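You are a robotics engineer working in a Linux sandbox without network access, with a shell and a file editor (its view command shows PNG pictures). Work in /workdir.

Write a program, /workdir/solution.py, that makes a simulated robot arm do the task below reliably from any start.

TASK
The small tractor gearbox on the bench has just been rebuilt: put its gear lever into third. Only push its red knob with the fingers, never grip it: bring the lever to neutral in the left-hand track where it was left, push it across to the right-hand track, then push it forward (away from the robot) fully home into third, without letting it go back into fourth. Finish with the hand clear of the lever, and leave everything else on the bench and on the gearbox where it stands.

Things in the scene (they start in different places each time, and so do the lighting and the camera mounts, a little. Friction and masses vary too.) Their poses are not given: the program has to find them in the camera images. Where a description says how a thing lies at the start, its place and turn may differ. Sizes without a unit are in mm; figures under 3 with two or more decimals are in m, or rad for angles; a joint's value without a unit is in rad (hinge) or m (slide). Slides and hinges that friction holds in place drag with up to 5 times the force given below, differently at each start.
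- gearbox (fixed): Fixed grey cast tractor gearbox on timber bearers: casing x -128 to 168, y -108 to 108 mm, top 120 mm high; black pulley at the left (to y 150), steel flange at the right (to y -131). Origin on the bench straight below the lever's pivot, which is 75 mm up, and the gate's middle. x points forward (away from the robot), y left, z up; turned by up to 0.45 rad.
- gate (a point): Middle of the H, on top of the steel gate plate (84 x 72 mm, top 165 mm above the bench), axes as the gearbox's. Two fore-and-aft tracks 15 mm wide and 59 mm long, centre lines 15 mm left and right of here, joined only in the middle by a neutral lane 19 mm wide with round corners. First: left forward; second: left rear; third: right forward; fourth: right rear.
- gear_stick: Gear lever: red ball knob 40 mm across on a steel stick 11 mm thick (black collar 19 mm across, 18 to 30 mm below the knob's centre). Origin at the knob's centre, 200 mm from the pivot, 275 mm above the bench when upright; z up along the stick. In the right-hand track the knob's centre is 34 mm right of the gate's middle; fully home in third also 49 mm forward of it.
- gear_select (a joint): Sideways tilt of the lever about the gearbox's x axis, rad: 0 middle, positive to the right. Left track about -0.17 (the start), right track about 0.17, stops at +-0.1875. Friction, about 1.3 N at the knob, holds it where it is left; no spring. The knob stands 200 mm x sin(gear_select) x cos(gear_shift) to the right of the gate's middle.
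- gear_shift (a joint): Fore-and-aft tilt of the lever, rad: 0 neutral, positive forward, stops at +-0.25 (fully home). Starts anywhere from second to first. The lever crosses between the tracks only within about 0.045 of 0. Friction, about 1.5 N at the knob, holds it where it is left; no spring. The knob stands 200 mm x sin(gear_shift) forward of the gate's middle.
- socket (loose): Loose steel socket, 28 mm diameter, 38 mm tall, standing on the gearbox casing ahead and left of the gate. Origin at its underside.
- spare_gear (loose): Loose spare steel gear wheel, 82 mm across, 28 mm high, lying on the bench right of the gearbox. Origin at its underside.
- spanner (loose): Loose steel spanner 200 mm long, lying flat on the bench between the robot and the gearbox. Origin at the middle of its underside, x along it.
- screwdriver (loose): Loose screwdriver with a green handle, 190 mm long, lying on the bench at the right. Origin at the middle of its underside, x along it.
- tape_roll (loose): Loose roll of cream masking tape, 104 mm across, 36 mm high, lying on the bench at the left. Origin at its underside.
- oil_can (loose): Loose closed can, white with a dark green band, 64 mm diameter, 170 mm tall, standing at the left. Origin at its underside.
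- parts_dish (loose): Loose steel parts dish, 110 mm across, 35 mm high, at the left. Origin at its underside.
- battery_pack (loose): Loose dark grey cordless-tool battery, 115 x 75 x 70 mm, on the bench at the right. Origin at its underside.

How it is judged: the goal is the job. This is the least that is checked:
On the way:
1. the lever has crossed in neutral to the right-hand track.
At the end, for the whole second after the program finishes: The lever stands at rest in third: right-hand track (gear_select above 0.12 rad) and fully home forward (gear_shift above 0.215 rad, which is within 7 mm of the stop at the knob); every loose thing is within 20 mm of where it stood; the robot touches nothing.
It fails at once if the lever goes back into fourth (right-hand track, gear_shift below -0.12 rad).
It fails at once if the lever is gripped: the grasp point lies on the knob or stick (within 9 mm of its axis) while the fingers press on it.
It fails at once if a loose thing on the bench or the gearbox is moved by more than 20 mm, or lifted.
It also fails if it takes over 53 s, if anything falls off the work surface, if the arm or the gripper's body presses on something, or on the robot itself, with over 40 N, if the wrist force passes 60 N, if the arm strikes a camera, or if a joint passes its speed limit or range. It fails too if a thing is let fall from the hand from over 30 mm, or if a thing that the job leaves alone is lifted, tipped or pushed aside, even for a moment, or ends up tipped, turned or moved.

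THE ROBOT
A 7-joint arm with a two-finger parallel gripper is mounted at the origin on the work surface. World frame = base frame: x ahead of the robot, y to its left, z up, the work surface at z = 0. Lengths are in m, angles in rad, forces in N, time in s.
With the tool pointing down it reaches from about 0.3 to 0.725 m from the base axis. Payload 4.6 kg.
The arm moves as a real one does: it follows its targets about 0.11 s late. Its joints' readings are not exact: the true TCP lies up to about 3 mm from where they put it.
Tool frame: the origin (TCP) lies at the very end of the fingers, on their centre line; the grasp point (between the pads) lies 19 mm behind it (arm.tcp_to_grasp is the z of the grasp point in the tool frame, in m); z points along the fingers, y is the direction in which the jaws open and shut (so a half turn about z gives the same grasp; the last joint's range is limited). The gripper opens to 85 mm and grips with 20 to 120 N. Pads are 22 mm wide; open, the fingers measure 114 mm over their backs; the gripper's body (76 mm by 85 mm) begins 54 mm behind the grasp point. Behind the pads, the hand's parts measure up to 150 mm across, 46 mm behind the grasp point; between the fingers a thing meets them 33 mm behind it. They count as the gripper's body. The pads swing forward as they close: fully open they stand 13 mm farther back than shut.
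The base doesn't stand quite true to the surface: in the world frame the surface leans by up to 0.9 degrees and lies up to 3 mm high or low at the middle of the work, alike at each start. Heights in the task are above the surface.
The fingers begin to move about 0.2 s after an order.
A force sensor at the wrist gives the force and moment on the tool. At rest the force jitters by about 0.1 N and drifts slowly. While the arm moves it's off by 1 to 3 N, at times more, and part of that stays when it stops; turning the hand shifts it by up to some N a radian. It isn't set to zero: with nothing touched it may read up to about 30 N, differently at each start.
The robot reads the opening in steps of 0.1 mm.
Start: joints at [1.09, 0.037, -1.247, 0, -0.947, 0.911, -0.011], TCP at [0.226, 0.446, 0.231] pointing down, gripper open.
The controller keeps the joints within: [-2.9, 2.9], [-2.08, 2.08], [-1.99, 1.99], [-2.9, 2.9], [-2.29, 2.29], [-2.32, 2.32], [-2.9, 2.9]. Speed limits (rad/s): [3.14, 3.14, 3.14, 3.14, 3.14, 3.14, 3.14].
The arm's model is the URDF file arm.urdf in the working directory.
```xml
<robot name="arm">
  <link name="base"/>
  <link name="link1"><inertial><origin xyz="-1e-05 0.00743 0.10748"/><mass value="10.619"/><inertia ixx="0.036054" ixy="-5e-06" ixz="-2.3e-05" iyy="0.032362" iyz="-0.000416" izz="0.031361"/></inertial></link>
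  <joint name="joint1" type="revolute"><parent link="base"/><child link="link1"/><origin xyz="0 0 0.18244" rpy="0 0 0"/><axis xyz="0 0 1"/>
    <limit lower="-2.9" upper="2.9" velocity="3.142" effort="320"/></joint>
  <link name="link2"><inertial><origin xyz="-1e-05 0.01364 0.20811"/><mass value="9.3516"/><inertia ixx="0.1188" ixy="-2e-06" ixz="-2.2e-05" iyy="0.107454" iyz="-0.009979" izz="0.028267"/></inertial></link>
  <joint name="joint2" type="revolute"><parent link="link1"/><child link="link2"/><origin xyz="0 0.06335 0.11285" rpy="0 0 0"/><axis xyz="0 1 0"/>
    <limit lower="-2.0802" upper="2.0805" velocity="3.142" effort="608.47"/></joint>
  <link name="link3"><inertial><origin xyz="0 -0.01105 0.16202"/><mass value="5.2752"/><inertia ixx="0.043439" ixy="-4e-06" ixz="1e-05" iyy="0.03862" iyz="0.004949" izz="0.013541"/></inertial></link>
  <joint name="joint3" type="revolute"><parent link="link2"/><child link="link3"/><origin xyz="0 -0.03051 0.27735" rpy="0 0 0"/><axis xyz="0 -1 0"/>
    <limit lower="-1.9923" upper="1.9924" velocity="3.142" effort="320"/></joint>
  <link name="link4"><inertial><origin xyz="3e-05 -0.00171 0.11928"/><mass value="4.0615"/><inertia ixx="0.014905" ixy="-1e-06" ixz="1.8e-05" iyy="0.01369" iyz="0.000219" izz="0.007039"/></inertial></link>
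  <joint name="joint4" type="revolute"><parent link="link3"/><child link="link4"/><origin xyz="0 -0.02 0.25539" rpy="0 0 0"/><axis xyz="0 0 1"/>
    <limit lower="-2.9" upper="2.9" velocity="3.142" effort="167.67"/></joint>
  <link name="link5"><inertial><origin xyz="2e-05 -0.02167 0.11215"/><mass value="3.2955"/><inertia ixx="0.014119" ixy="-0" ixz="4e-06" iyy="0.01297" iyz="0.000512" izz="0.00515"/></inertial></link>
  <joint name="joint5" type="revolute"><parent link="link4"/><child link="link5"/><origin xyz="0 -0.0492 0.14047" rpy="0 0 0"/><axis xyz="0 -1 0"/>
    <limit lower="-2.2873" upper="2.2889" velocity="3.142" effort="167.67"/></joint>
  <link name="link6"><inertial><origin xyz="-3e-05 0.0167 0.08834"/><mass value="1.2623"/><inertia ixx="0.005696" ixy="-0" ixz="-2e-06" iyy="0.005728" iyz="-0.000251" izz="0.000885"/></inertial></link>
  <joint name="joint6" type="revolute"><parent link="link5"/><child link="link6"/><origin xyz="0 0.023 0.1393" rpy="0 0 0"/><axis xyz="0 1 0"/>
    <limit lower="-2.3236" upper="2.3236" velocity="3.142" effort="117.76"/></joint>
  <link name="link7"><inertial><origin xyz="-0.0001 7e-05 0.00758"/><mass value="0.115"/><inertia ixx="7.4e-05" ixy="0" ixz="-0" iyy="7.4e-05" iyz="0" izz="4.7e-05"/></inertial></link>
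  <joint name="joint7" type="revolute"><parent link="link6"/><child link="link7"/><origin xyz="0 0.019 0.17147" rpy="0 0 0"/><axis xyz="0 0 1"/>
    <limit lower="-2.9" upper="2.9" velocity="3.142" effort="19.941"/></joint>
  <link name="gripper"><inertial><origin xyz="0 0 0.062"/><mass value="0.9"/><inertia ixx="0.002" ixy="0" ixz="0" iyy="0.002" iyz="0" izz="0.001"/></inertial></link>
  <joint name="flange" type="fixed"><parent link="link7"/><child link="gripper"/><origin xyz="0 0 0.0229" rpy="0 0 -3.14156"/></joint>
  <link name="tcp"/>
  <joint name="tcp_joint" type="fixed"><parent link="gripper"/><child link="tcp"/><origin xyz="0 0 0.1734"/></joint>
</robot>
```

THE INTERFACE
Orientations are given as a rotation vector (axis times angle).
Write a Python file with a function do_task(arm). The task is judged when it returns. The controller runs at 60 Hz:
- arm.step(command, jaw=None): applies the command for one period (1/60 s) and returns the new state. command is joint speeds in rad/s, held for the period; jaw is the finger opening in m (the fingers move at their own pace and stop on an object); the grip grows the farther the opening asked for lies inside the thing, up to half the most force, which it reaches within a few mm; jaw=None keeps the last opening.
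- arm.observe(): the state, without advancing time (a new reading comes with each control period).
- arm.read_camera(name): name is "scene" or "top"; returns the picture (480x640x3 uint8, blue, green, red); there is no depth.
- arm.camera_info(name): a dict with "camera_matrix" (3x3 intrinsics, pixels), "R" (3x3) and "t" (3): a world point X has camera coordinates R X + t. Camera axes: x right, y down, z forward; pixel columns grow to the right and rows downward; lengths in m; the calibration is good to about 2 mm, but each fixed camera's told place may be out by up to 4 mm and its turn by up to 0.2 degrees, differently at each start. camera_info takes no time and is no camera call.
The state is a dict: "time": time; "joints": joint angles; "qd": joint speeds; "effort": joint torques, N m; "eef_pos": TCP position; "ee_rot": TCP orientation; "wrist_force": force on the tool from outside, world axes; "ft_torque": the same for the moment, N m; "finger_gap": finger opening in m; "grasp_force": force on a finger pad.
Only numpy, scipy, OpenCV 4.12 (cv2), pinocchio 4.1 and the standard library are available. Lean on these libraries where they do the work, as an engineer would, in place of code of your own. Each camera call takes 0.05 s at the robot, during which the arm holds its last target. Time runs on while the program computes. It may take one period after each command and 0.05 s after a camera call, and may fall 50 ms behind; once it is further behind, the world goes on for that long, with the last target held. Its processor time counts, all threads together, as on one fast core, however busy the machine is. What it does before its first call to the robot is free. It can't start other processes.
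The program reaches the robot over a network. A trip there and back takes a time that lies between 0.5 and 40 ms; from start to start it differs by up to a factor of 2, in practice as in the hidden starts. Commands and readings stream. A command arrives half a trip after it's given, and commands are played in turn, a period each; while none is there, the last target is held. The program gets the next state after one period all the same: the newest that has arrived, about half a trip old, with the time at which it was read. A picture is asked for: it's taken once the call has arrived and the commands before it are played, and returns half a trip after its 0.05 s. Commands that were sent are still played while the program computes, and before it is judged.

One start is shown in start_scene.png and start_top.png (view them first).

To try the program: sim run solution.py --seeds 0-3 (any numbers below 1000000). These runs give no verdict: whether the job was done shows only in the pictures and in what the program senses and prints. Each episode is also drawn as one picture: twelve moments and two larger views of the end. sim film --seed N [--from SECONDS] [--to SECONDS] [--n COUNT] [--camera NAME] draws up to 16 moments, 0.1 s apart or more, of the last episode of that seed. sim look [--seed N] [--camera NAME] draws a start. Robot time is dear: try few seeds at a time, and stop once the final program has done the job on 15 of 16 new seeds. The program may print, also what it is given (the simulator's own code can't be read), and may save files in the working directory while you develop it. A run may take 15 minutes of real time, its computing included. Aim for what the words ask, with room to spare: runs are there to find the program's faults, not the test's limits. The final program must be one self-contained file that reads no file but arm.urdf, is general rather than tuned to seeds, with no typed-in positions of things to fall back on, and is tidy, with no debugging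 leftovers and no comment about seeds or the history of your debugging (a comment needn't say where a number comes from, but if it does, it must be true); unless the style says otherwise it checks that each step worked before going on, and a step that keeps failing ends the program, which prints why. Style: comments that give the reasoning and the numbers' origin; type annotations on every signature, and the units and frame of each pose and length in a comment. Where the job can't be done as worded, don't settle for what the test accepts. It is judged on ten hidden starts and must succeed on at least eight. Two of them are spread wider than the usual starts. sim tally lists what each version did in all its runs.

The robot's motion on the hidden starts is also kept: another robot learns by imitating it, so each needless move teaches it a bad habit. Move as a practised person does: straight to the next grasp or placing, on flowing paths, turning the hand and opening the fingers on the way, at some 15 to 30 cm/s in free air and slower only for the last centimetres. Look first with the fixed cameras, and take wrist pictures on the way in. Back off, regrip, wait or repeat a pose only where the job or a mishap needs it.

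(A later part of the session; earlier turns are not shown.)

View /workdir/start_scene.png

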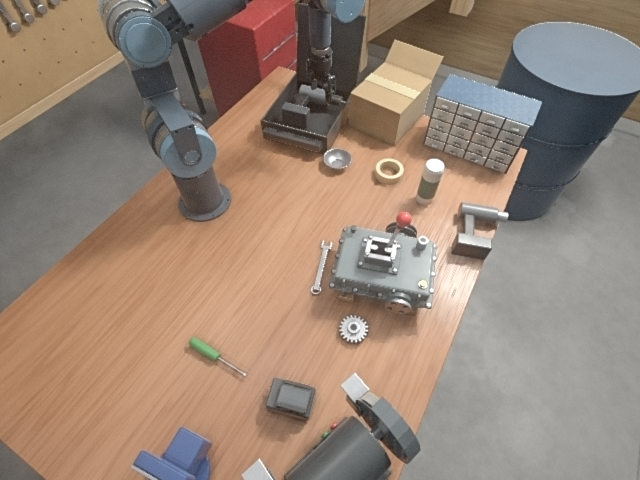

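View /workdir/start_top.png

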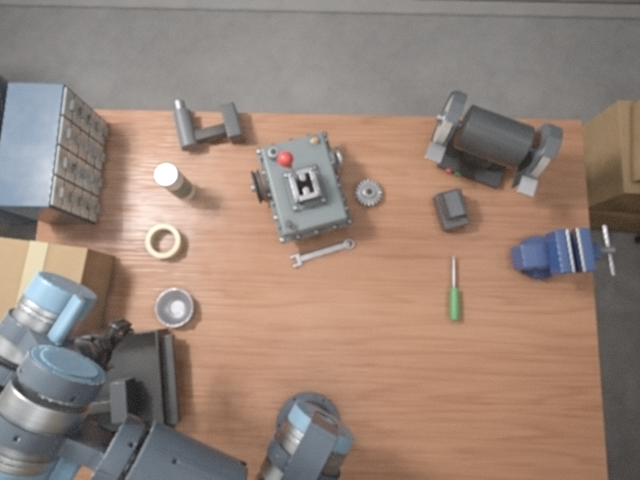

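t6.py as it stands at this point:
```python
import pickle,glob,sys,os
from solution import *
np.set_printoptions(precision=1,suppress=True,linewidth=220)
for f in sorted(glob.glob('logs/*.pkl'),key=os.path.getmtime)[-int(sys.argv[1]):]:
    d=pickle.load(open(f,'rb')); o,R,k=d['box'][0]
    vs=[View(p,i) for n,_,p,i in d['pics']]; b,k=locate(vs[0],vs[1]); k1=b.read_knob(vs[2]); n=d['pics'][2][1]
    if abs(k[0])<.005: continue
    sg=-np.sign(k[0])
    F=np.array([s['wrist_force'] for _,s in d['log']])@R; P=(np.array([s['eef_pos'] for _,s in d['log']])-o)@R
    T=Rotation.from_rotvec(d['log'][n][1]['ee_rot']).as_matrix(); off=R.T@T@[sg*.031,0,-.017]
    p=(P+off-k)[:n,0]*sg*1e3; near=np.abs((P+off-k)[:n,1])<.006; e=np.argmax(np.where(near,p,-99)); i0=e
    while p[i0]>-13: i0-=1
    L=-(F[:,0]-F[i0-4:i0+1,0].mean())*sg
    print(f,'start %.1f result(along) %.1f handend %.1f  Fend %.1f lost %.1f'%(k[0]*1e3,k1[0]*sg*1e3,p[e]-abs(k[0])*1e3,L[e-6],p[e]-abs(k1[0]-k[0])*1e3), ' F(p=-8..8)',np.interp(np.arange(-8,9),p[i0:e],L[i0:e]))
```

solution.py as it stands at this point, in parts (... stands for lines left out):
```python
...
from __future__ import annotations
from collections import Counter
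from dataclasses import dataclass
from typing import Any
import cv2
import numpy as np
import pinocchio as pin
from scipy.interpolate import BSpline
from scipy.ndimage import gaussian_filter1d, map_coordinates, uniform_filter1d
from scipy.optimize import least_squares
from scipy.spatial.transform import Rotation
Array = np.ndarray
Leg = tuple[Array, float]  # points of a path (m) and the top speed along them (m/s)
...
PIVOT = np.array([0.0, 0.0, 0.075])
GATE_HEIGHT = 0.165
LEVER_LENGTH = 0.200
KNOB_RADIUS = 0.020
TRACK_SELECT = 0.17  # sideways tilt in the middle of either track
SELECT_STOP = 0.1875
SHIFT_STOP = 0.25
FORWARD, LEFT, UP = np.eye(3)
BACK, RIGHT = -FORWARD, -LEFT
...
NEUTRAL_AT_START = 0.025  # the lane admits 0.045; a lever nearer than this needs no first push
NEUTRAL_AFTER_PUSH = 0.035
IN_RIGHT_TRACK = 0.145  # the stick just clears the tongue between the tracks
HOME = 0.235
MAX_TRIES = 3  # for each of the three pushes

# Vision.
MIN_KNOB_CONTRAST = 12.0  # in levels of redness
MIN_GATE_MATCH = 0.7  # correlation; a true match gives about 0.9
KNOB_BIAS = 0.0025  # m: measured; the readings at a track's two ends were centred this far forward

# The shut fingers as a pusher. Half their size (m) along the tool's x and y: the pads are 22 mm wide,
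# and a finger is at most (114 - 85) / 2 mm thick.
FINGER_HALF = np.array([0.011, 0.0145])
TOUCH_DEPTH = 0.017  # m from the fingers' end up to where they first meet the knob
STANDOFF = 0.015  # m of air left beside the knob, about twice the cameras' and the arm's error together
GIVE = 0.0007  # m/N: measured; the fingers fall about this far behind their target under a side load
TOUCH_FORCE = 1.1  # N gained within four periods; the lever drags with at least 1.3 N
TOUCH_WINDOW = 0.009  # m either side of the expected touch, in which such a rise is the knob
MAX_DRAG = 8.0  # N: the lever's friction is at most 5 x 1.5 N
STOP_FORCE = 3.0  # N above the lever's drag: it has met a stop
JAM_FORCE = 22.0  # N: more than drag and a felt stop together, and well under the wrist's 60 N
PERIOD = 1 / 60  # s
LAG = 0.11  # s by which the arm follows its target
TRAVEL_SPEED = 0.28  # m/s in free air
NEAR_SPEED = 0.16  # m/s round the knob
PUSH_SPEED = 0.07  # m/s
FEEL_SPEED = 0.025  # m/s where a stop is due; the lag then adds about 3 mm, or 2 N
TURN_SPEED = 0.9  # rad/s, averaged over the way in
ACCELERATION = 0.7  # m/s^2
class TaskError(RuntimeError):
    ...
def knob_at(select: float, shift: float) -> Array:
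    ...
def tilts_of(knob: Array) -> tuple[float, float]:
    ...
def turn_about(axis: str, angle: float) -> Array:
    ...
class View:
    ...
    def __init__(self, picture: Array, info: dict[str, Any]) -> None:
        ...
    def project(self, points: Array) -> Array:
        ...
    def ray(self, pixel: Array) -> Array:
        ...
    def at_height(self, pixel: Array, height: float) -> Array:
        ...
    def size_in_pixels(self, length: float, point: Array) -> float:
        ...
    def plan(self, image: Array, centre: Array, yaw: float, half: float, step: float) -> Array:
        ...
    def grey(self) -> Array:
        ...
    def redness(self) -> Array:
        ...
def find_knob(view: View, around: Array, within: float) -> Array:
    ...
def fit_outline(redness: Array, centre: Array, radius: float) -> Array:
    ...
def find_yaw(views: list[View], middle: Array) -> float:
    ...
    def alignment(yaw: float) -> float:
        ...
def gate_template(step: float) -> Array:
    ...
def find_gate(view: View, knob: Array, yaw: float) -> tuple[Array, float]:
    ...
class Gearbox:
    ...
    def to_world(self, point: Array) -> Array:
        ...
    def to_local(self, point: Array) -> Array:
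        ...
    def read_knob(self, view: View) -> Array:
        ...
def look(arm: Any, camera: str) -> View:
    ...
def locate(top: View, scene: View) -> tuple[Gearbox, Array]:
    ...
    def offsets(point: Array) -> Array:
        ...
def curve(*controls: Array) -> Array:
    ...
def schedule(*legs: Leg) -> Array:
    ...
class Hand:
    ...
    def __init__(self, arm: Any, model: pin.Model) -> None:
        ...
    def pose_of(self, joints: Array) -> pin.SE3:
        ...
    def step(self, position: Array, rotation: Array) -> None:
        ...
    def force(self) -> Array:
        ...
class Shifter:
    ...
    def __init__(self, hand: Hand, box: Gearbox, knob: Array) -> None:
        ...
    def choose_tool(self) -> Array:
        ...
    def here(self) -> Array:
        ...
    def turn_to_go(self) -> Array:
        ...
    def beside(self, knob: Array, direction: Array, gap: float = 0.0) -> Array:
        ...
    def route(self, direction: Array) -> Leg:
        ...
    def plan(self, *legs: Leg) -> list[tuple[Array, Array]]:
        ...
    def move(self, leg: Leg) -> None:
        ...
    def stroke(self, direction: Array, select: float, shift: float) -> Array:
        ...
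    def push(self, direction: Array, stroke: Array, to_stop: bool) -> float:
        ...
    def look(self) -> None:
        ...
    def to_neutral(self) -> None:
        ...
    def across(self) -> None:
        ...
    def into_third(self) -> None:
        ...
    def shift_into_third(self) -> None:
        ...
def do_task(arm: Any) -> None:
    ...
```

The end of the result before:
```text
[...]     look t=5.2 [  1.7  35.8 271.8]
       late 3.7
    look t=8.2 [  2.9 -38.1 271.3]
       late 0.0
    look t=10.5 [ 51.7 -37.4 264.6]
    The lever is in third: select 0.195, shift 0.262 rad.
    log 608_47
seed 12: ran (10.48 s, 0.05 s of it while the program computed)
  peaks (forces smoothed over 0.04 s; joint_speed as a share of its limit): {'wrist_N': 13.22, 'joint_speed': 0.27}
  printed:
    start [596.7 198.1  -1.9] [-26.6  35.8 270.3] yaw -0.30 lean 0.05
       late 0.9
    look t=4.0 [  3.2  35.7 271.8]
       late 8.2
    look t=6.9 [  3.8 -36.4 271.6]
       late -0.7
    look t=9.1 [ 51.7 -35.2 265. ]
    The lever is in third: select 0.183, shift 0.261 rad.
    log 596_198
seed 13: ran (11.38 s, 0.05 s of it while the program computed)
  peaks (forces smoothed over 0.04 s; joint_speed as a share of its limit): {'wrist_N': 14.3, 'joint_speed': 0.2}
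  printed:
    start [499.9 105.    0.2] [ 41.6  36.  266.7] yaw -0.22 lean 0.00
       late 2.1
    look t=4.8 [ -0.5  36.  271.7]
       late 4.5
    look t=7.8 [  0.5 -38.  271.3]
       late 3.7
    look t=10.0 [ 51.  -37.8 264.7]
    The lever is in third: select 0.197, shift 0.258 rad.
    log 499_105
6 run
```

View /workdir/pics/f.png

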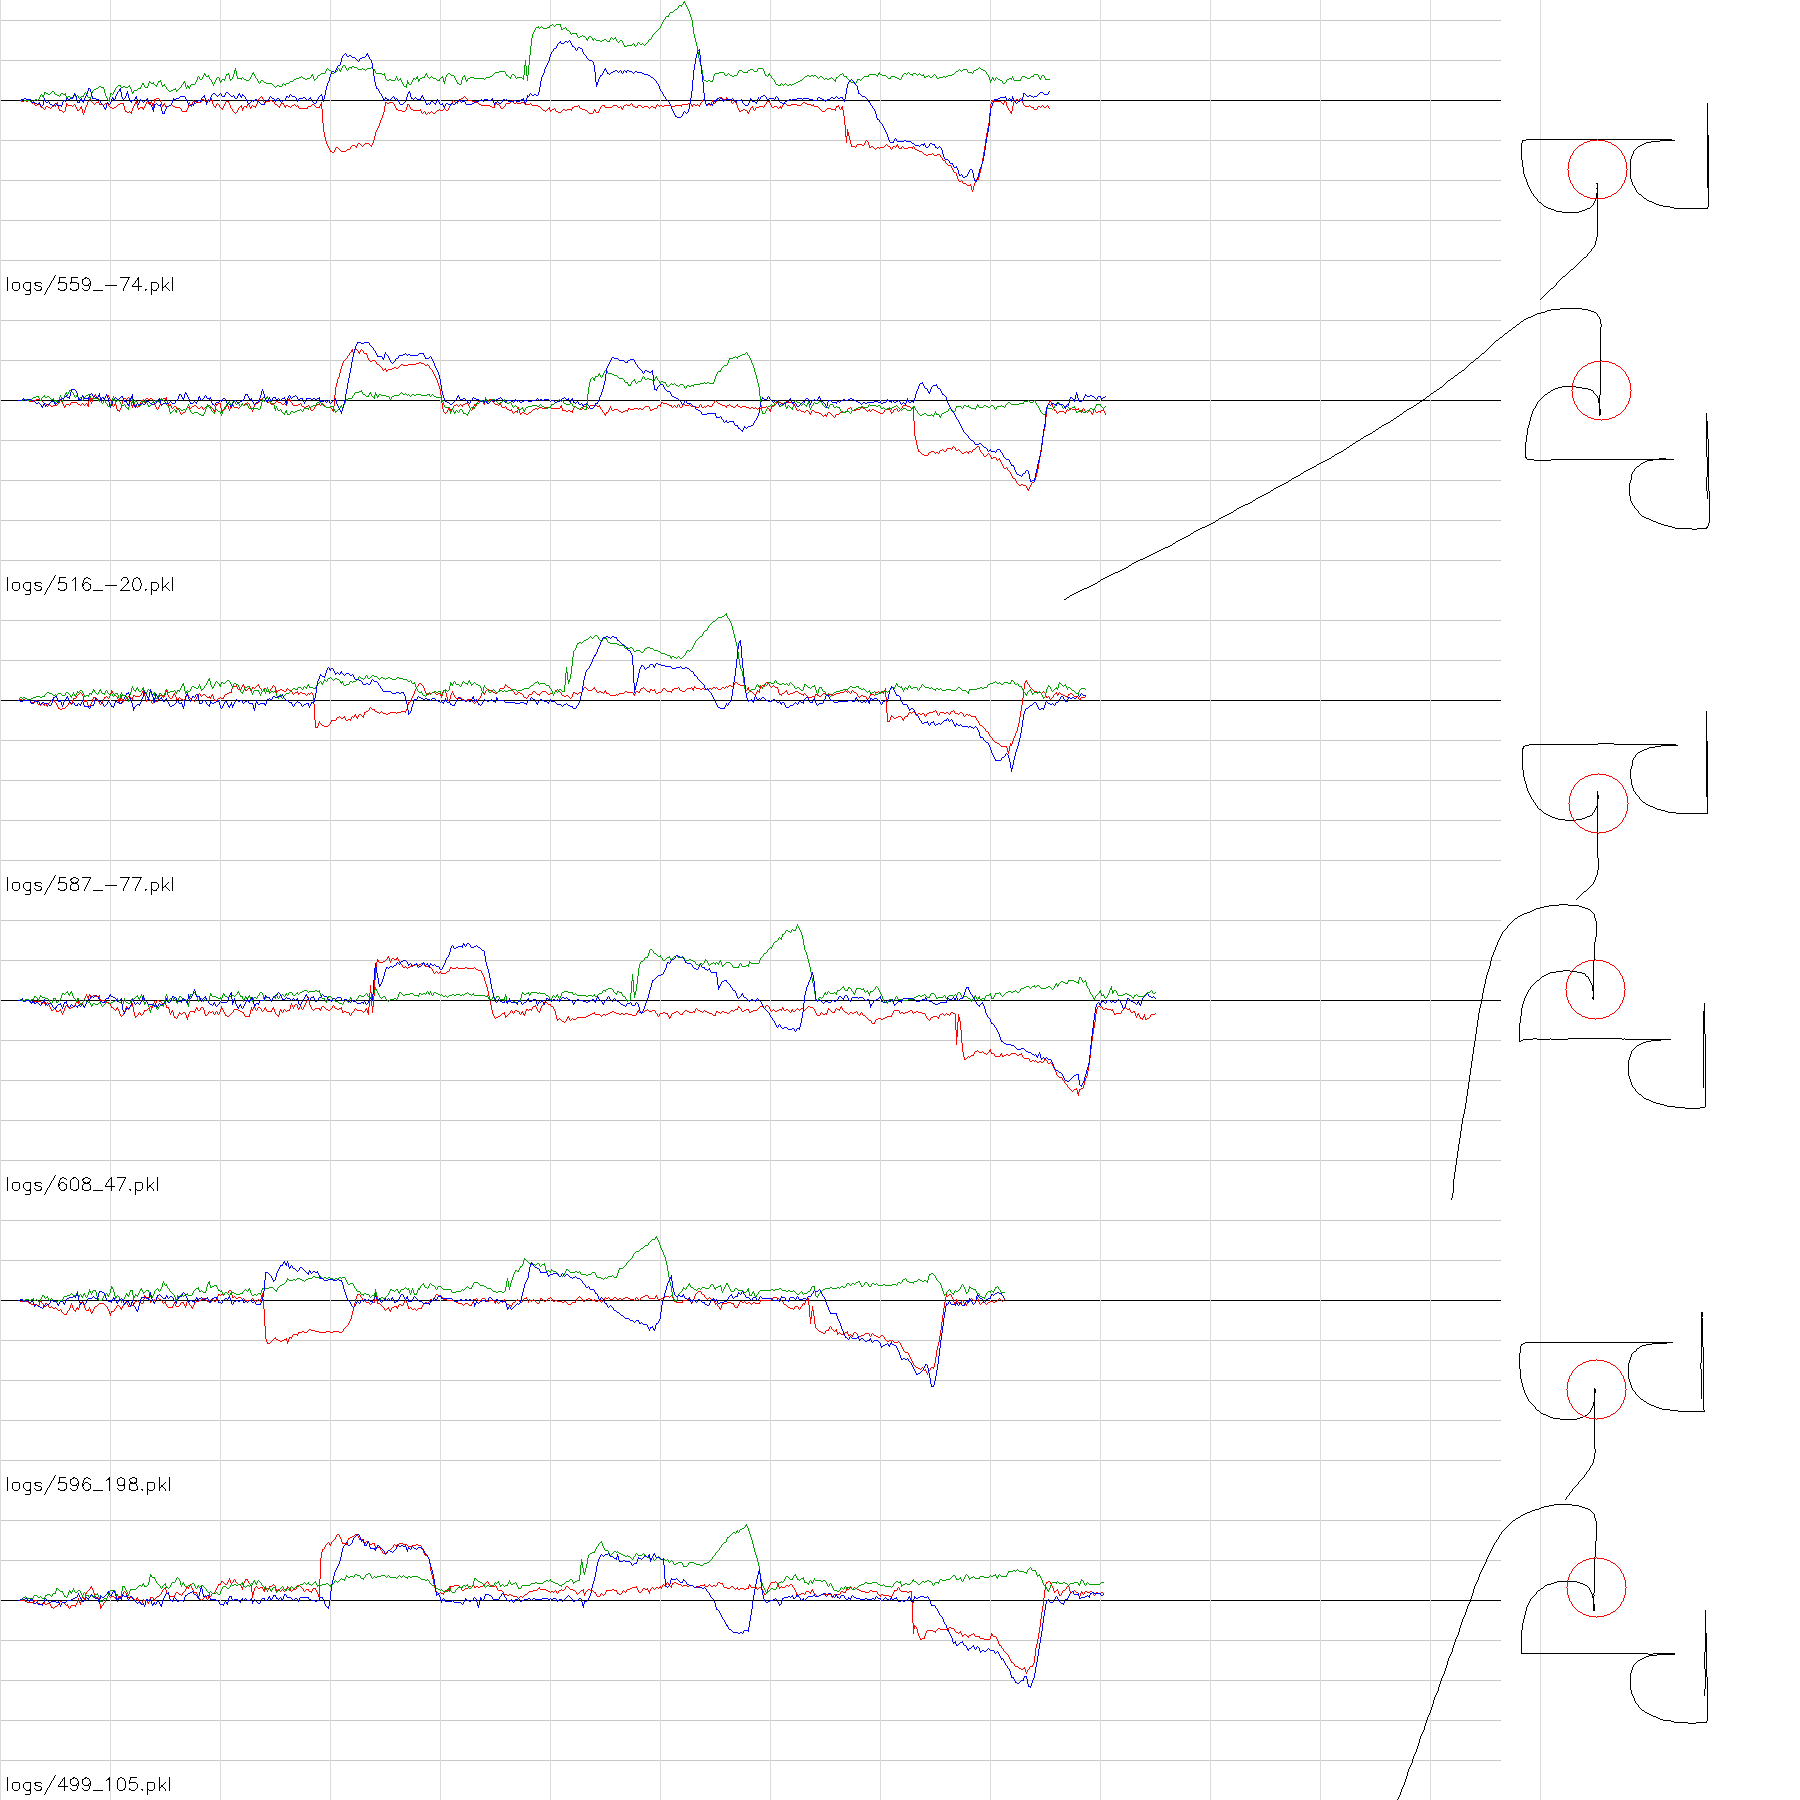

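```bash
cd /workdir; python3 - <<'E'
s=open('solution.py').read()
a=s.index("# The shut fingers as a pusher."); b=s.index("TOUCH_DEPTH =")
s=s[:a]+'''# The shut fingers as a pusher. Half their size (m) along the tool's x and y: the pads are 22 mm wide,
# and the touches felt on the knob put the back of a fingertip 9 to 11 mm from the centre line.
FINGER_HALF = np.array([0.011, 0.011])
'''+s[b:]
open('solution.py','w').write(s)
E
cat > t7.py <<'E'
import pickle,glob,solution as S
from solution import *
np.set_printoptions(precision=1,suppress=True,linewidth=220)
mm=cv2.minMaxLoc; rec=[]
def f(c,a):
    r=mm(c,a); a=a.copy(); cv2.circle(a,r[3],18,0,-1); rec.append((round(r[1]),round(mm(c,a)[1]))); return r
cv2.minMaxLoc=f
fg=S.find_gate
def g(*a): r=fg(*a); rec.append(round(r[1],2)); return r
S.find_gate=g
for p in sorted(glob.glob('logs/*.pkl')):
    d=pickle.load(open(p,'rb')); rec.clear()
    vs=[View(p,i) for n,_,p,i in d['pics']]; b,k=locate(*vs[:2]); ks=[b.read_knob(v) for v in vs[2:]]; out=list(rec); dev=[]
    for fn in (lambda x:x*.5, lambda x:x*.6+100, lambda x:x*1.35, lambda x:x*[.85,1,1.15], lambda x:x*[1.15,1,.85]):
        w=[View(fn(p.astype(float)).clip(0,255).astype(np.uint8),i) for n,_,p,i in d['pics']]
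        try:
            b2,k2=locate(*w[:2]); dev.append(round(1e3*max([np.abs(k2-k).max()]+[np.abs(b2.read_knob(v)-x).max() for v,x in zip(w[2:],ks)]),1))
        except TaskError as e: dev.append(str(e)[:16])
    print(p[5:-4],out,*dev)
E
python3 t7.py; cat solution.py; awk 'length>120' solution.py; python3 -m pyflakes solution.py
```

```text
494_186 [(81, 30), (73, 0), 0.91, (70, 14), (70, 13)] 0.9 0.5 3.4 1.4 0.7
499_105 [(73, 20), (74, 0), 0.93, (64, 13), (70, 15), (70, 13)] 0.3 0.4 3.0 0.6 0.4
506_108 [(79, 35), (47, 0), 0.9, (45, 5), (50, 7), (51, 9)] 0.6 0.4 1.6 2.2 1.3
516_-20 [(70, 33), (53, 0), 0.92, (51, 5), (58, 4), (63, 4)] 0.3 0.3 3.3 1.4 0.3
537_141 [(74, 24), (60, 0), 0.92, (58, 11), (63, 10), (62, 10)] 0.3 0.4 4.5 1.3 0.2
539_44 [(82, 37), (46, 0), 0.91, (46, 4), (46, 7), (55, 6)] 0.8 0.4 2.4 2.0 3.3
559_-74 [(76, 28), (45, 0), 0.94, (41, 9), (50, 9), (56, 7)] 1.0 0.6 4.2 1.5 0.5
577_-81 [(72, 23), (51, 0), 0.93, (54, 5), (46, 5)] 0.1 0.2 2.7 1.1 0.3
587_-74 [(77, 33), (56, 0), 0.92, (55, 9), (50, 9)] 0.4 0.5 5.3 2.3 0.3
587_-77 [(68, 22), (40, 0), 0.95, (37, 6), (47, 7), (54, 7)] 0.2 0.3 3.7 1.0 0.5
596_144 [(79, 32), (36, 0), 0.91, (28, 8), (48, 6), (47, 7)] 0.5 0.8 2.0 2.1 0.7
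596_198 [(69, 23), (52, 0), 0.89, (63, 15), (65, 16), (67, 16)] 0.5 0.4 3.8 0.9 0.2
608_47 [(71, 35), (54, 0), 0.89, (51, 6), (61, 7), (63, 8)] 0.5 0.4 1.9 3.4 0.8
633_60 [(68, 27), (47, 0), 0.94, (50, 8), (41, 10), (53, 10)] 0.5 0.5 3.4 1.7 1.2
"""Shift the tractor gearbox into third by pushing its knob with the sides of the shut fingers.

The fixed cameras give the gearbox's pose and the lever's tilt. The hand then makes up to three pushes
(to neutral, across, forward) and swings round the knob between them. The scene camera checks each
push, and the next push is chosen from what it sees.

Lengths are in m, angles in rad, forces in N. "World" is the robot's base frame. The gearbox frame has
its origin on the bench below the lever's pivot, x forward along the tracks, y left and z up.
"""
from __future__ import annotations

from collections import Counter
from dataclasses import dataclass
from typing import Any

import cv2
import numpy as np
import pinocchio as pin
from scipy.interpolate import BSpline
from scipy.ndimage import gaussian_filter1d, map_coordinates, uniform_filter1d
from scipy.optimize import least_squares
from scipy.spatial.transform import Rotation

Array = np.ndarray
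Leg = tuple[Array, float]  # points of a path (m) and the top speed along them (m/s)

cv2.setNumThreads(1)  # every thread's time is charged, so more of them gain nothing

# The gearbox, from the task's description (m and rad, gearbox frame).
PIVOT = np.array([0.0, 0.0, 0.075])
GATE_HEIGHT = 0.165
LEVER_LENGTH = 0.200
KNOB_RADIUS = 0.020
TRACK_SELECT = 0.17  # sideways tilt in the middle of either track
SELECT_STOP = 0.1875
SHIFT_STOP = 0.25
FORWARD, LEFT, UP = np.eye(3)
BACK, RIGHT = -FORWARD, -LEFT

# What counts as done (rad), each with room for the cameras' error of about 0.01 rad.
NEUTRAL_AT_START = 0.025  # the lane admits 0.045; a lever nearer than this needs no first push
NEUTRAL_AFTER_PUSH = 0.035
IN_RIGHT_TRACK = 0.145  # the stick just clears the tongue between the tracks
HOME = 0.235
MAX_TRIES = 3  # for each of the three pushes

# Vision.
MIN_KNOB_CONTRAST = 12.0  # in levels of redness
MIN_GATE_MATCH = 0.7  # correlation; a true match gives about 0.9
KNOB_BIAS = 0.0025  # m: measured; the readings at a track's two ends were centred this far forward

# The shut fingers as a pusher. Half their size (m) along the tool's x and y: the pads are 22 mm wide,
# and the touches felt on the knob put the back of a fingertip 9 to 11 mm from the centre line.
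FINGER_HALF = np.array([0.011, 0.011])
TOUCH_DEPTH = 0.017  # m from the fingers' end up to where they first meet the knob
STANDOFF = 0.015  # m of air left beside the knob, about twice the cameras' and the arm's error together
GIVE = 0.0007  # m/N: measured; the fingers fall about this far behind their target under a side load
TOUCH_FORCE = 1.1  # N gained within four periods; the lever drags with at least 1.3 N
TOUCH_WINDOW = 0.009  # m either side of the expected touch, in which such a rise is the knob
MAX_DRAG = 8.0  # N: the lever's friction is at most 5 x 1.5 N
STOP_FORCE = 3.0  # N above the lever's drag: it has met a stop
JAM_FORCE = 22.0  # N: more than drag and a felt stop together, and well under the wrist's 60 N

PERIOD = 1 / 60  # s
LAG = 0.11  # s by which the arm follows its target
TRAVEL_SPEED = 0.28  # m/s in free air
NEAR_SPEED = 0.16  # m/s round the knob
PUSH_SPEED = 0.07  # m/s
FEEL_SPEED = 0.025  # m/s where a stop is due; the lag then adds about 3 mm, or 2 N
TURN_SPEED = 0.9  # rad/s, averaged over the way in
ACCELERATION = 0.7  # m/s^2


class TaskError(RuntimeError):
    """A step of the job could not be done; the message says why."""


def knob_at(select: float, shift: float) -> Array:
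    """Knob centre (m, gearbox frame) for the lever's two tilts (rad)."""
    along = [np.sin(shift), -np.sin(select) * np.cos(shift), np.cos(select) * np.cos(shift)]
    return PIVOT + LEVER_LENGTH * np.array(along)


def tilts_of(knob: Array) -> tuple[float, float]:
    """The lever's (select, shift) in rad for a knob centre (m, gearbox frame)."""
    x, y, z = knob - PIVOT
    return float(np.arctan2(-y, z)), float(np.arctan2(x, np.hypot(y, z)))


def turn_about(axis: str, angle: float) -> Array:
    """Rotation matrix for a turn (rad) about a coordinate axis."""
    return Rotation.from_euler(axis, angle).as_matrix()


# ---------------------------------------------------------------- vision


class View:
    """One picture with its camera's calibration."""

    def __init__(self, picture: Array, info: dict[str, Any]) -> None:
        self.picture = picture
        self.K, self.R, self.t = (np.asarray(info[key], float) for key in ("camera_matrix", "R", "t"))
        self.eye = -self.R.T @ self.t  # m, world

    def project(self, points: Array) -> Array:
        """Pixels (column, row) of points (..., 3; m, world)."""
        pixels = (points @ self.R.T + self.t) @ self.K.T
        return pixels[..., :2] / pixels[..., 2:]

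    def ray(self, pixel: Array) -> Array:
        """Unit direction (world) from the camera through a pixel."""
        direction = self.R.T @ np.linalg.solve(self.K, np.append(pixel, 1.0))
        return direction / np.linalg.norm(direction)

    def at_height(self, pixel: Array, height: float) -> Array:
        """The point (m, world) seen at a pixel if it lies at this height (m, world)."""
        direction = self.ray(pixel)
        return self.eye + direction * (height - self.eye[2]) / direction[2]

    def size_in_pixels(self, length: float, point: Array) -> float:
        """Apparent size of a length (m) at a point (m, world)."""
        return float(self.K[0, 0] * length / (self.R @ point + self.t)[2])

    def plan(self, image: Array, centre: Array, yaw: float, half: float, step: float) -> Array:
        """Resample an image onto the level square about centre (m, world), turned by yaw (rad).

        Rows run along the square's x and columns along its y, step (m) apart, out to +-half (m).
        """
        count = round(half / step)
        axes = turn_about("z", yaw)[:, [1, 0]] * step
        corner = centre - count * axes.sum(axis=1)
        homography = self.K @ np.column_stack([self.R @ axes, self.R @ corner + self.t])
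        return cv2.warpPerspective(image, homography, (2 * count + 1,) * 2, borderMode=cv2.BORDER_REPLICATE,
                                   flags=cv2.INTER_CUBIC | cv2.WARP_INVERSE_MAP)

    def grey(self) -> Array:
        """Brightness, 0 to 255."""
        return cv2.cvtColor(self.picture, cv2.COLOR_BGR2GRAY).astype(np.float32)

    def redness(self) -> Array:
        """R - 2G + B: high on the knob even in glare, and low on grey and on the orange bench."""
        return cv2.transform(self.picture.astype(np.float32), np.array([[1.0, -2.0, 1.0]]))


def find_knob(view: View, around: Array, within: float) -> Array:
    """The knob's centre (pixels): the best red disc of its size within a distance (m) of a point (m, world)."""
    redness = cv2.GaussianBlur(view.redness(), (0, 0), 0.7)
    radius = view.size_in_pixels(KNOB_RADIUS, around)
    # A disc must be redder than what lies beside it on every side, which rules out big red things.
    # Contrast is used, not a fixed level, because glare can halve the knob's redness.
    width = 2 * round(1.5 * radius) + 1
    spots = cv2.morphologyEx(redness, cv2.MORPH_TOPHAT, np.ones((width, width), np.uint8))
    contrast = cv2.GaussianBlur(spots, (0, 0), 0.6 * radius)
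    allowed = np.zeros(contrast.shape, np.uint8)
    cv2.circle(allowed, np.round(view.project(around)).astype(int).tolist(),
               round(view.size_in_pixels(within, around)), 1, -1)
    _, best, _, peak = cv2.minMaxLoc(contrast, allowed)
    if best < MIN_KNOB_CONTRAST:
        raise TaskError("the red knob cannot be seen")
    return fit_outline(redness, np.array(peak, float), radius)


def fit_outline(redness: Array, centre: Array, radius: float) -> Array:
    """Centre (pixels) of the circle, of about this radius (pixels), on which the red fades out.

    The fit is robust, so that a highlight or a finger on the outline does not pull it aside.
    """
    angles = np.linspace(0, 2 * np.pi, 48, endpoint=False)
    spokes = np.column_stack([np.cos(angles), np.sin(angles)])
    reach = np.linspace(0.4 * radius, 1.6 * radius, 49)
    for _ in range(2):
        samples = centre + spokes[:, None] * reach[:, None]
        profiles = map_coordinates(redness, [samples[..., 1], samples[..., 0]], order=1, mode="nearest")
        edges = centre + spokes * reach[gaussian_filter1d(profiles, 4, order=1).argmin(axis=1), None]
        fit = least_squares(lambda c: np.append(np.linalg.norm(edges - c[:2], axis=1) - c[2], c[2] - radius),
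                            np.append(centre, radius), loss="soft_l1", f_scale=0.3)
        centre = fit.x[:2]
    return centre


def find_yaw(views: list[View], middle: Array) -> float:
    """The gearbox's turn (rad, world) from the straight edges about its middle (m, world).

    Level edges keep their direction in a plan view whatever their height. At the right turn they lie
    along rows and columns, so the summed gradients peak. The box is turned by less than 45 degrees.
    """
    step, half = 0.002, 0.19  # m: about a pixel, and the casing's half diagonal
    grid = np.arange(-round(half / step), round(half / step) + 1) * step
    x, y = np.meshgrid(grid, grid, indexing="ij")
    edges = []
    for view in views:
        plan = view.plan(view.grey(), middle, 0.0, half, step)
        gx, gy = np.gradient(cv2.GaussianBlur(np.log(plan.clip(0) + 30), (0, 0), 1.0))
        strength = np.hypot(gx, gy) * (np.hypot(x, y) < half)
        keep = strength > np.percentile(strength, 80)
        edges.append((x[keep], y[keep], gx[keep] / np.sqrt(strength[keep]), gy[keep] / np.sqrt(strength[keep])))

    def alignment(yaw: float) -> float:
        total = 0.0
        for px, py, gx, gy in edges:
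            for angle in (yaw, yaw + np.pi / 2):
                c, s = np.cos(angle), np.sin(angle)
                bins = ((px * c + py * s + half) / (step / 4)).astype(int)
                total += np.sum(gaussian_filter1d(np.bincount(bins, gx * c + gy * s), 3) ** 2)
        return total

    coarse = max(np.arange(-0.76, 0.77, 0.02), key=alignment)
    return float(max(coarse + np.arange(-0.02, 0.021, 0.004), key=alignment))


def gate_template(step: float) -> Array:
    """The gate plate in plan, step (m) to a pixel: 1 on steel, 0 in the H. Rows run along x."""
    # It reaches 38 x 32 mm from the middle, a little inside the plate's rim.
    x, y = np.meshgrid(*(np.abs(np.arange(-round(h / step), round(h / step) + 1)) * step for h in (0.038, 0.032)),
                       indexing="ij")
    # Between the tracks stand two round-ended tongues, 15 mm wide, which leave the 19 mm lane.
    tongue = np.hypot(np.minimum(x - 0.017, 0), y) < 0.0075
    steel = tongue | (x > 0.0295) | (y > 0.0225)
    return cv2.GaussianBlur(steel.astype(np.float32), (0, 0), 0.002 / step)


def find_gate(view: View, knob: Array, yaw: float) -> tuple[Array, float]:
    """The gate's middle (m, world) as this camera sees it, and the match's correlation.

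    knob (m, world) is the knob's centre in the same view; the lever stands in the left-hand track.
    """
    step, half = 0.001, 0.105  # m: room for the template wherever the lever stands along its track
    turn = turn_about("z", yaw)
    guess = knob - turn @ knob_at(-TRACK_SELECT, 0.0)
    guess[2] = GATE_HEIGHT
    plan = view.plan(view.grey(), guess, yaw, half, step)
    template = gate_template(step)
    ones = np.ones_like(template)
    gate = None
    for _ in range(2):
        # Correlate, leaving out what the knob hides, and the stick too once the pivot is known.
        shown = np.ones(view.picture.shape[:2], np.float32)
        top = np.round(view.project(knob)).astype(int).tolist()
        cv2.circle(shown, top, round(view.size_in_pixels(KNOB_RADIUS, knob)) + 1, 0, -1)
        if gate is not None:
            pivot = gate + PIVOT - [0, 0, GATE_HEIGHT]
            foot = pivot + (knob - pivot) * (GATE_HEIGHT - pivot[2]) / (knob[2] - pivot[2])
            cv2.line(shown, top, np.round(view.project(foot)).astype(int).tolist(), 0, 4)
        weight = view.plan(shown, guess, yaw, half, step).clip(0, 1)
        n, i, ii, t, tt, it = (cv2.matchTemplate(a, b, cv2.TM_CCORR) for a, b in (
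            (weight, ones), (weight * plan, ones), (weight * plan**2, ones),
            (weight, template), (weight, template**2), (weight * plan, template)))
        score = (it - i * t / n) / np.sqrt(np.maximum((ii - i * i / n) * (tt - t * t / n), 1.0))
        # The track's side is known, so the gate lies within 15 mm of the guess across it.
        rows, columns = (np.array(score.shape) - 1) // 2
        score = cv2.resize(score[:, columns - 15:columns + 16], None, fx=5, fy=5, interpolation=cv2.INTER_CUBIC)
        peak = np.array(np.unravel_index(score.argmax(), score.shape))
        offset = (peak - (np.array(score.shape) - 1) / 2) * step / 5
        gate = guess + turn @ np.append(offset, 0.0)
    return gate, float(score.max())


@dataclass
class Gearbox:
    """Where the gearbox stands, and how to read its lever from the scene camera."""

    origin: Array  # m, world
    turn: Array  # rotation, gearbox to world
    scene_error: Array  # m, world: how far the scene camera misplaces things here

    def to_world(self, point: Array) -> Array:
        """World position (m) of points (..., 3; m, gearbox frame)."""
        return self.origin + point @ self.turn.T

    def to_local(self, point: Array) -> Array:
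        """Gearbox-frame position (m) of a point (m, world)."""
        return (point - self.origin) @ self.turn

    def read_knob(self, view: View) -> Array:
        """Knob centre (m, gearbox frame): where its line of sight meets the sphere it moves on."""
        direction = view.ray(find_knob(view, self.to_world(knob_at(0.0, 0.0)), 0.085)) @ self.turn
        eye = self.to_local(view.eye - self.scene_error)
        along = (PIVOT - eye) @ direction
        miss_squared = np.sum((PIVOT - eye) ** 2) - along**2
< truncated lines 295-332 >
...es(lambda point: np.append(offsets(point), point[2] - height), seen).x
    origin = place - turn @ knob
    bias = KNOB_BIAS * FORWARD
    return Gearbox(origin, turn, turn @ bias - offsets(place)[1]), knob - bias


# ---------------------------------------------------------------- motion


def curve(*controls: Array) -> Array:
    """Points (m, any one frame) along a smooth curve from the first control point to the last."""
    degree = min(3, len(controls) - 1)
    knots = np.r_[np.zeros(degree), np.linspace(0, 1, len(controls) - degree + 1), np.ones(degree)]
    return BSpline(knots, np.array(controls), degree)(np.linspace(0, 1, 60 * len(controls)))


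def schedule(*legs: Leg) -> Array:
    """One position (m, in the legs' frame) for each period along the legs, from rest to rest."""
    points = np.vstack([leg for leg, _ in legs])
    limits = np.concatenate([np.full(len(leg), speed) for leg, speed in legs])
    travelled = np.r_[0, np.cumsum(np.linalg.norm(np.diff(points, axis=0), axis=1))]
    s, ds = np.linspace(0, travelled[-1], max(int(travelled[-1] / 0.0005), 8), retstep=True)
    path = np.column_stack([np.interp(s, travelled, column) for column in points.T])
    bend = np.linalg.norm(gaussian_filter1d(np.gradient(path, ds, axis=0), 3, axis=0, order=1), axis=1) / ds
    squared = np.minimum(np.interp(s, travelled, limits) ** 2, ACCELERATION / np.maximum(bend, 1e-6))
    squared[[0, -1]] = 0
    # v^2 may change by at most 2 a s, both in speeding up and in braking.
    ramp = 2 * ACCELERATION * s
    squared = np.minimum.accumulate(squared - ramp) + ramp
    squared = np.minimum.accumulate((squared + ramp)[::-1])[::-1] - ramp
    speed = np.sqrt(squared.clip(0))
    times = np.r_[0, np.cumsum(2 * ds / (speed[:-1] + speed[1:]))]
    ticks = np.arange(-2 * PERIOD, times[-1] + 3 * PERIOD, PERIOD)
    steps = np.column_stack([np.interp(ticks, times, column) for column in path.T])
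    return uniform_filter1d(steps, 5, axis=0, mode="nearest")


class Hand:
    """Steers the TCP by joint speeds, keeping count of the joint target they add up to."""

    def __init__(self, arm: Any, model: pin.Model) -> None:
        self.arm, self.model, self.data = arm, model, model.createData()
        self.frame = model.getFrameId("tcp")
        self.state = arm.observe()
        self.joints = np.array(self.state["joints"], float)
        pose = self.pose_of(self.joints)
        self.position = pose.translation.copy()  # m, world: the TCP's target
        self.rotation = pose.rotation.copy()  # tool to world

    def pose_of(self, joints: Array) -> pin.SE3:
        """The TCP's pose (m, world) for joint angles (rad)."""
        pin.framesForwardKinematics(self.model, self.data, joints)
        return self.data.oMf[self.frame]

    def step(self, position: Array, rotation: Array) -> None:
        """Move the target to a nearby TCP pose (m, world) in one period, with the fingers shut."""
        joints = self.joints.copy()
        for _ in range(2):
            pose = self.pose_of(joints)
            error = np.r_[position - pose.translation, pin.log3(rotation @ pose.rotation.T)]
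            jacobian = pin.computeFrameJacobian(self.model, self.data, joints, self.frame, pin.LOCAL_WORLD_ALIGNED)
            joints += jacobian.T @ np.linalg.solve(jacobian @ jacobian.T + 1e-5 * np.eye(6), error)
        speeds = (joints - self.joints) / PERIOD
        if np.any(np.abs(speeds) > 0.8 * self.model.velocityLimit) or np.any(
                np.abs(joints) > self.model.upperPositionLimit - 0.05):
            raise TaskError("the lever is out of the arm's reach")
        self.state = self.arm.step(speeds, jaw=0.0)
        self.joints, self.position, self.rotation = joints, position, rotation

    def force(self) -> Array:
        """The wrist's reading (N, world), which is not zeroed."""
        return np.asarray(self.state["wrist_force"], float)


# ---------------------------------------------------------------- the job


class Shifter:
    """Pushes the knob with the sides of the shut fingers. Positions are in m, in the gearbox frame."""

    def __init__(self, hand: Hand, box: Gearbox, knob: Array) -> None:
        self.hand, self.box = hand, box
        self.knob = knob  # its centre, as last seen or pushed
        self.error = np.zeros(3)  # how far the hand has been found to lie from where it is sent
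        self.tool = self.choose_tool()  # rotation, tool to gearbox

    def choose_tool(self) -> Array:
        """Fingers down and square to the tracks, the wrist leant towards the base only if reach needs it."""
        # The TCP goes up to 50 mm ahead of the knob and to its left, and as far right as the other track.
        ahead = max(self.knob[0], 0.0) + 0.05
        farthest = np.array([[ahead, self.knob[1] + 0.05, self.knob[2]], [0.04, -self.knob[1], self.knob[2]]])
        axis = np.cross(self.knob - self.box.to_local(np.zeros(3)), UP)
        for lean in np.arange(0.0, 0.4, 0.02):
            tool = pin.exp3(lean * axis / np.linalg.norm(axis)) @ turn_about("x", np.pi)
            # Joint 6 is 368 mm behind the TCP (URDF). Within 0.70 m of the base axis the elbow stays bent.
            if np.linalg.norm(self.box.to_world(farthest - 0.368 * tool[:, 2])[:, :2], axis=1).max() < 0.70:
                break
        return tool

    def here(self) -> Array:
        """The TCP's target."""
        return self.box.to_local(self.hand.position)

    def turn_to_go(self) -> Array:
        """Rotation vector (rad, world) from the hand's orientation to the working one."""
        return pin.log3(self.box.turn @ self.tool @ self.hand.rotation.T)

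    def beside(self, knob: Array, direction: Array, gap: float = 0.0) -> Array:
        """The TCP position that faces a knob at this place, gap (m) short of pushing it in a direction."""
        facing = direction[:2] * [1, -1]  # in the tool's x and y
        return knob - self.tool @ np.append(facing * (FINGER_HALF + KNOB_RADIUS + gap), -TOUCH_DEPTH) - self.error

    def route(self, direction: Array) -> Leg:
        """The way round the knob's left side to the place from which a push in this direction starts."""
        # Stations 45 degrees apart, from ahead of the knob (0) by its left (2) to behind it (4).
        # The corner stations stand wider, as the curve cuts inside them.
        ways = [BACK, BACK + RIGHT, RIGHT, FORWARD + RIGHT, FORWARD]
        ring = [self.beside(self.knob, way, STANDOFF * (1.2 if i % 2 else 1)) for i, way in enumerate(ways)]
        last = 2 + 2 * round(direction[0])
        here, goal = self.here(), ring[last]
        if np.linalg.norm(here - goal) > 0.15:
            # From afar: rise from the things on the bench, keep wide of the knob, and swing into line.
            rise = here + 0.2 * (goal - here) * [1, 1, 0] + 0.07 * UP
            swing = {0: [ring[2] + 0.03 * LEFT, ring[1] + 0.01 * (FORWARD + LEFT)], 2: [], 4: [ring[3] + 0.02 * BACK]}
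            # A short way is taken slowly enough for the hand to make its turn.
            angle = np.linalg.norm(self.turn_to_go())
            speed = min(TRAVEL_SPEED, TURN_SPEED * np.linalg.norm(here - goal) / max(angle, 1e-3))
            return curve(here, rise, *swing[last], goal - 0.012 * direction, goal), speed
        x, y = (here - self.beside(self.knob, np.zeros(3)))[:2]
        first = 2 * round(np.arctan2(abs(y), x) / (np.pi / 2))
        stations = ring[first:last + 1] if first <= last else ring[last:first + 1][::-1]
        if first != last:
            # Draw straight back first: turning off with the fingers still loaded would drag the knob.
            back = ways[first] * ((stations[0] - here) @ ways[first] - 0.005)
            stations = [here + 0.6 * back, here + back, *stations[1:]]
        return curve(here, *stations), NEAR_SPEED

    def plan(self, *legs: Leg) -> list[tuple[Array, Array]]:
        """TCP poses (m, world) for each period along legs, taking up the working orientation on the way."""
        positions = self.box.to_world(schedule(*legs))
        start = self.hand.rotation
        turn = self.turn_to_go()
        # The turn is over by the time the hand nears the knob.
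        remaining = np.linalg.norm(positions - self.box.to_world(self.knob), axis=1)
        shares = np.linspace(0, 1, max(int(np.argmax(remaining < 0.09)), 2))
        shares = np.r_[shares, np.ones(len(positions) - len(shares))]
        return [(position, pin.exp3(turn * share**2 * (3 - 2 * share)) @ start)
                for position, share in zip(positions, shares)]

    def move(self, leg: Leg) -> None:
        """Move through free air."""
        for position, rotation in self.plan(leg):
            self.hand.step(position, rotation)

    def stroke(self, direction: Array, select: float, shift: float) -> Array:
        """TCP positions that carry the knob along its arc to these tilts (rad).

        The ball's near side rises as the lever tilts away; rising with it lets it roll, not rub.
        """
        tilts = np.linspace(tilts_of(self.knob), (select, shift), 120)
        return np.array([self.beside(knob_at(*tilt), direction) + KNOB_RADIUS * np.linalg.norm(tilt - tilts[0]) * UP
                         for tilt in tilts])

    def push(self, direction: Array, stroke: Array, to_stop: bool) -> float:
        """Get into place and push along a stroke (TCP positions), then on until a stop is felt if to_stop.

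        Returns how much later (m) than expected the fingers met the knob, or 0 if that was not felt.
        """
        route = self.route(direction)
        legs = [route, (curve(route[0][-1], stroke[0]), PUSH_SPEED)]
        touch_at, end_at = stroke[[0, -1]] @ direction
        if to_stop:
            # Slow down 6 mm early and go up to 14 mm beyond: the place's error plus the give at STOP_FORCE.
            feel_from = end_at - 0.006
            brisk = stroke @ direction < feel_from
            beyond = np.linspace(stroke[-1], stroke[-1] + 0.014 * direction, 30)
            poses = self.plan(*legs, (stroke[brisk], PUSH_SPEED), (np.vstack([stroke[~brisk], beyond]), FEEL_SPEED))
        else:
            feel_from = np.inf
            poses = self.plan(*legs, (stroke, PUSH_SPEED))
            poses += poses[-1:] * round(2 * LAG / PERIOD)  # for the lead, and then the arm, to arrive

        axis = self.box.turn @ direction
        progress = self.box.to_local(np.array([position for position, _ in poses])) @ direction
        free_until = np.flatnonzero(progress < touch_at - 0.6 * STANDOFF).max(initial=0)
        zero, loads = self.hand.force(), [0.0] * 5
        late, drag, lead = 0.0, 0.0, 0.0
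        for tick, (position, rotation) in enumerate(poses):
            self.hand.step(position + lead * axis, rotation)
            if tick <= free_until:
                # The sensor's zero wanders as the arm moves, so it is renewed until just before the touch.
                zero = zero + 0.2 * (self.hand.force() - zero)
                continue
            load = loads[-1] + 0.5 * ((zero - self.hand.force()) @ axis - loads[-1])
            loads.append(load)
            past_touch = self.box.to_local(self.hand.state["eef_pos"]) @ direction - touch_at
            if not late and abs(past_touch) < TOUCH_WINDOW and min(load, load - loads[-5]) > TOUCH_FORCE:
                late = past_touch
            if progress[tick] < feel_from:
                # Lead the plan by the touch's lateness and by the fingers' give, so the knob goes the full way.
                drag = load
                wanted = late + GIVE * np.clip(drag, 0.0, MAX_DRAG)
                lead += min(0.15 * (wanted - lead), 0.5 * PUSH_SPEED * PERIOD)
            if load > min(drag + STOP_FORCE, JAM_FORCE):
                break

        # Until the camera is asked, the knob is taken to have gone as far as the fingers did.
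        travel = np.clip(progress[tick], touch_at, end_at) - touch_at
        self.knob = self.knob + travel * direction
        self.knob[2] = PIVOT[2] + np.sqrt(LEVER_LENGTH**2 - self.knob[0] ** 2 - self.knob[1] ** 2)
        return late

    def look(self) -> None:
        """Read where the knob is. The hand must be left of it or behind it, out of the scene camera's way."""
        self.knob = self.box.read_knob(look(self.hand.arm, "scene"))

    def to_neutral(self) -> None:
        """Push the lever along its track to neutral, and check from where the push across starts."""
        select, shift = tilts_of(self.knob)
        direction = BACK if shift > 0 else FORWARD
        late = self.push(direction, self.stroke(direction, select, 0.0), to_stop=False)
        self.error -= late * direction
        self.move(self.route(RIGHT))
        self.look()
        if not late:
            # With no touch felt, the miss itself tells the hand's offset.
            self.error += FORWARD * np.clip(self.knob[0], -TOUCH_WINDOW, TOUCH_WINDOW)

    def across(self) -> None:
        """Push the lever through the lane to its right-hand stop, and check from behind it."""
        self.push(RIGHT, self.stroke(RIGHT, SELECT_STOP, tilts_of(self.knob)[1]), to_stop=True)
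        self.move(self.route(FORWARD))
        self.look()

    def into_third(self) -> None:
        """Push the lever forward to its stop, draw the hand back and up, and check."""
        self.push(FORWARD, self.stroke(FORWARD, tilts_of(self.knob)[0], SHIFT_STOP), to_stop=True)
        here = self.here()
        self.move((curve(here, here + 0.035 * BACK, here + 0.06 * BACK + 0.05 * UP), NEAR_SPEED))
        self.look()

    def shift_into_third(self) -> None:
        """Make whichever push the lever's place calls for, until it is seen to be home in third."""
        tries: Counter[str] = Counter()
        while True:
            select, shift = tilts_of(self.knob)
            # Well forward of the lane, the stick can only be in one track or the other.
            if select > (0.0 if shift > SHIFT_STOP / 2 else IN_RIGHT_TRACK):
                if shift > HOME:
                    return
                step = self.into_third
            elif abs(shift) > (NEUTRAL_AFTER_PUSH if tries else NEUTRAL_AT_START):
                step = self.to_neutral
            else:
                step = self.across
            tries[step.__name__] += 1
            if tries[step.__name__] > MAX_TRIES:
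                raise TaskError(f"the push '{step.__name__}' failed {MAX_TRIES} times; "
                                f"the lever is at select {select:.3f}, shift {shift:.3f} rad")
            step()


def do_task(arm: Any) -> None:
    """Put the gear lever into third, or print why that could not be done."""
    model = pin.buildModelFromUrdf("arm.urdf")
    try:
        box, knob = locate(look(arm, "top"), look(arm, "scene"))
        shifter = Shifter(Hand(arm, model), box, knob)
        shifter.shift_into_third()
    except TaskError as error:
        print(f"Stopped: {error}.")
        return
    print("The lever is in third: select {:.3f}, shift {:.3f} rad.".format(*tilts_of(shifter.knob)))
```

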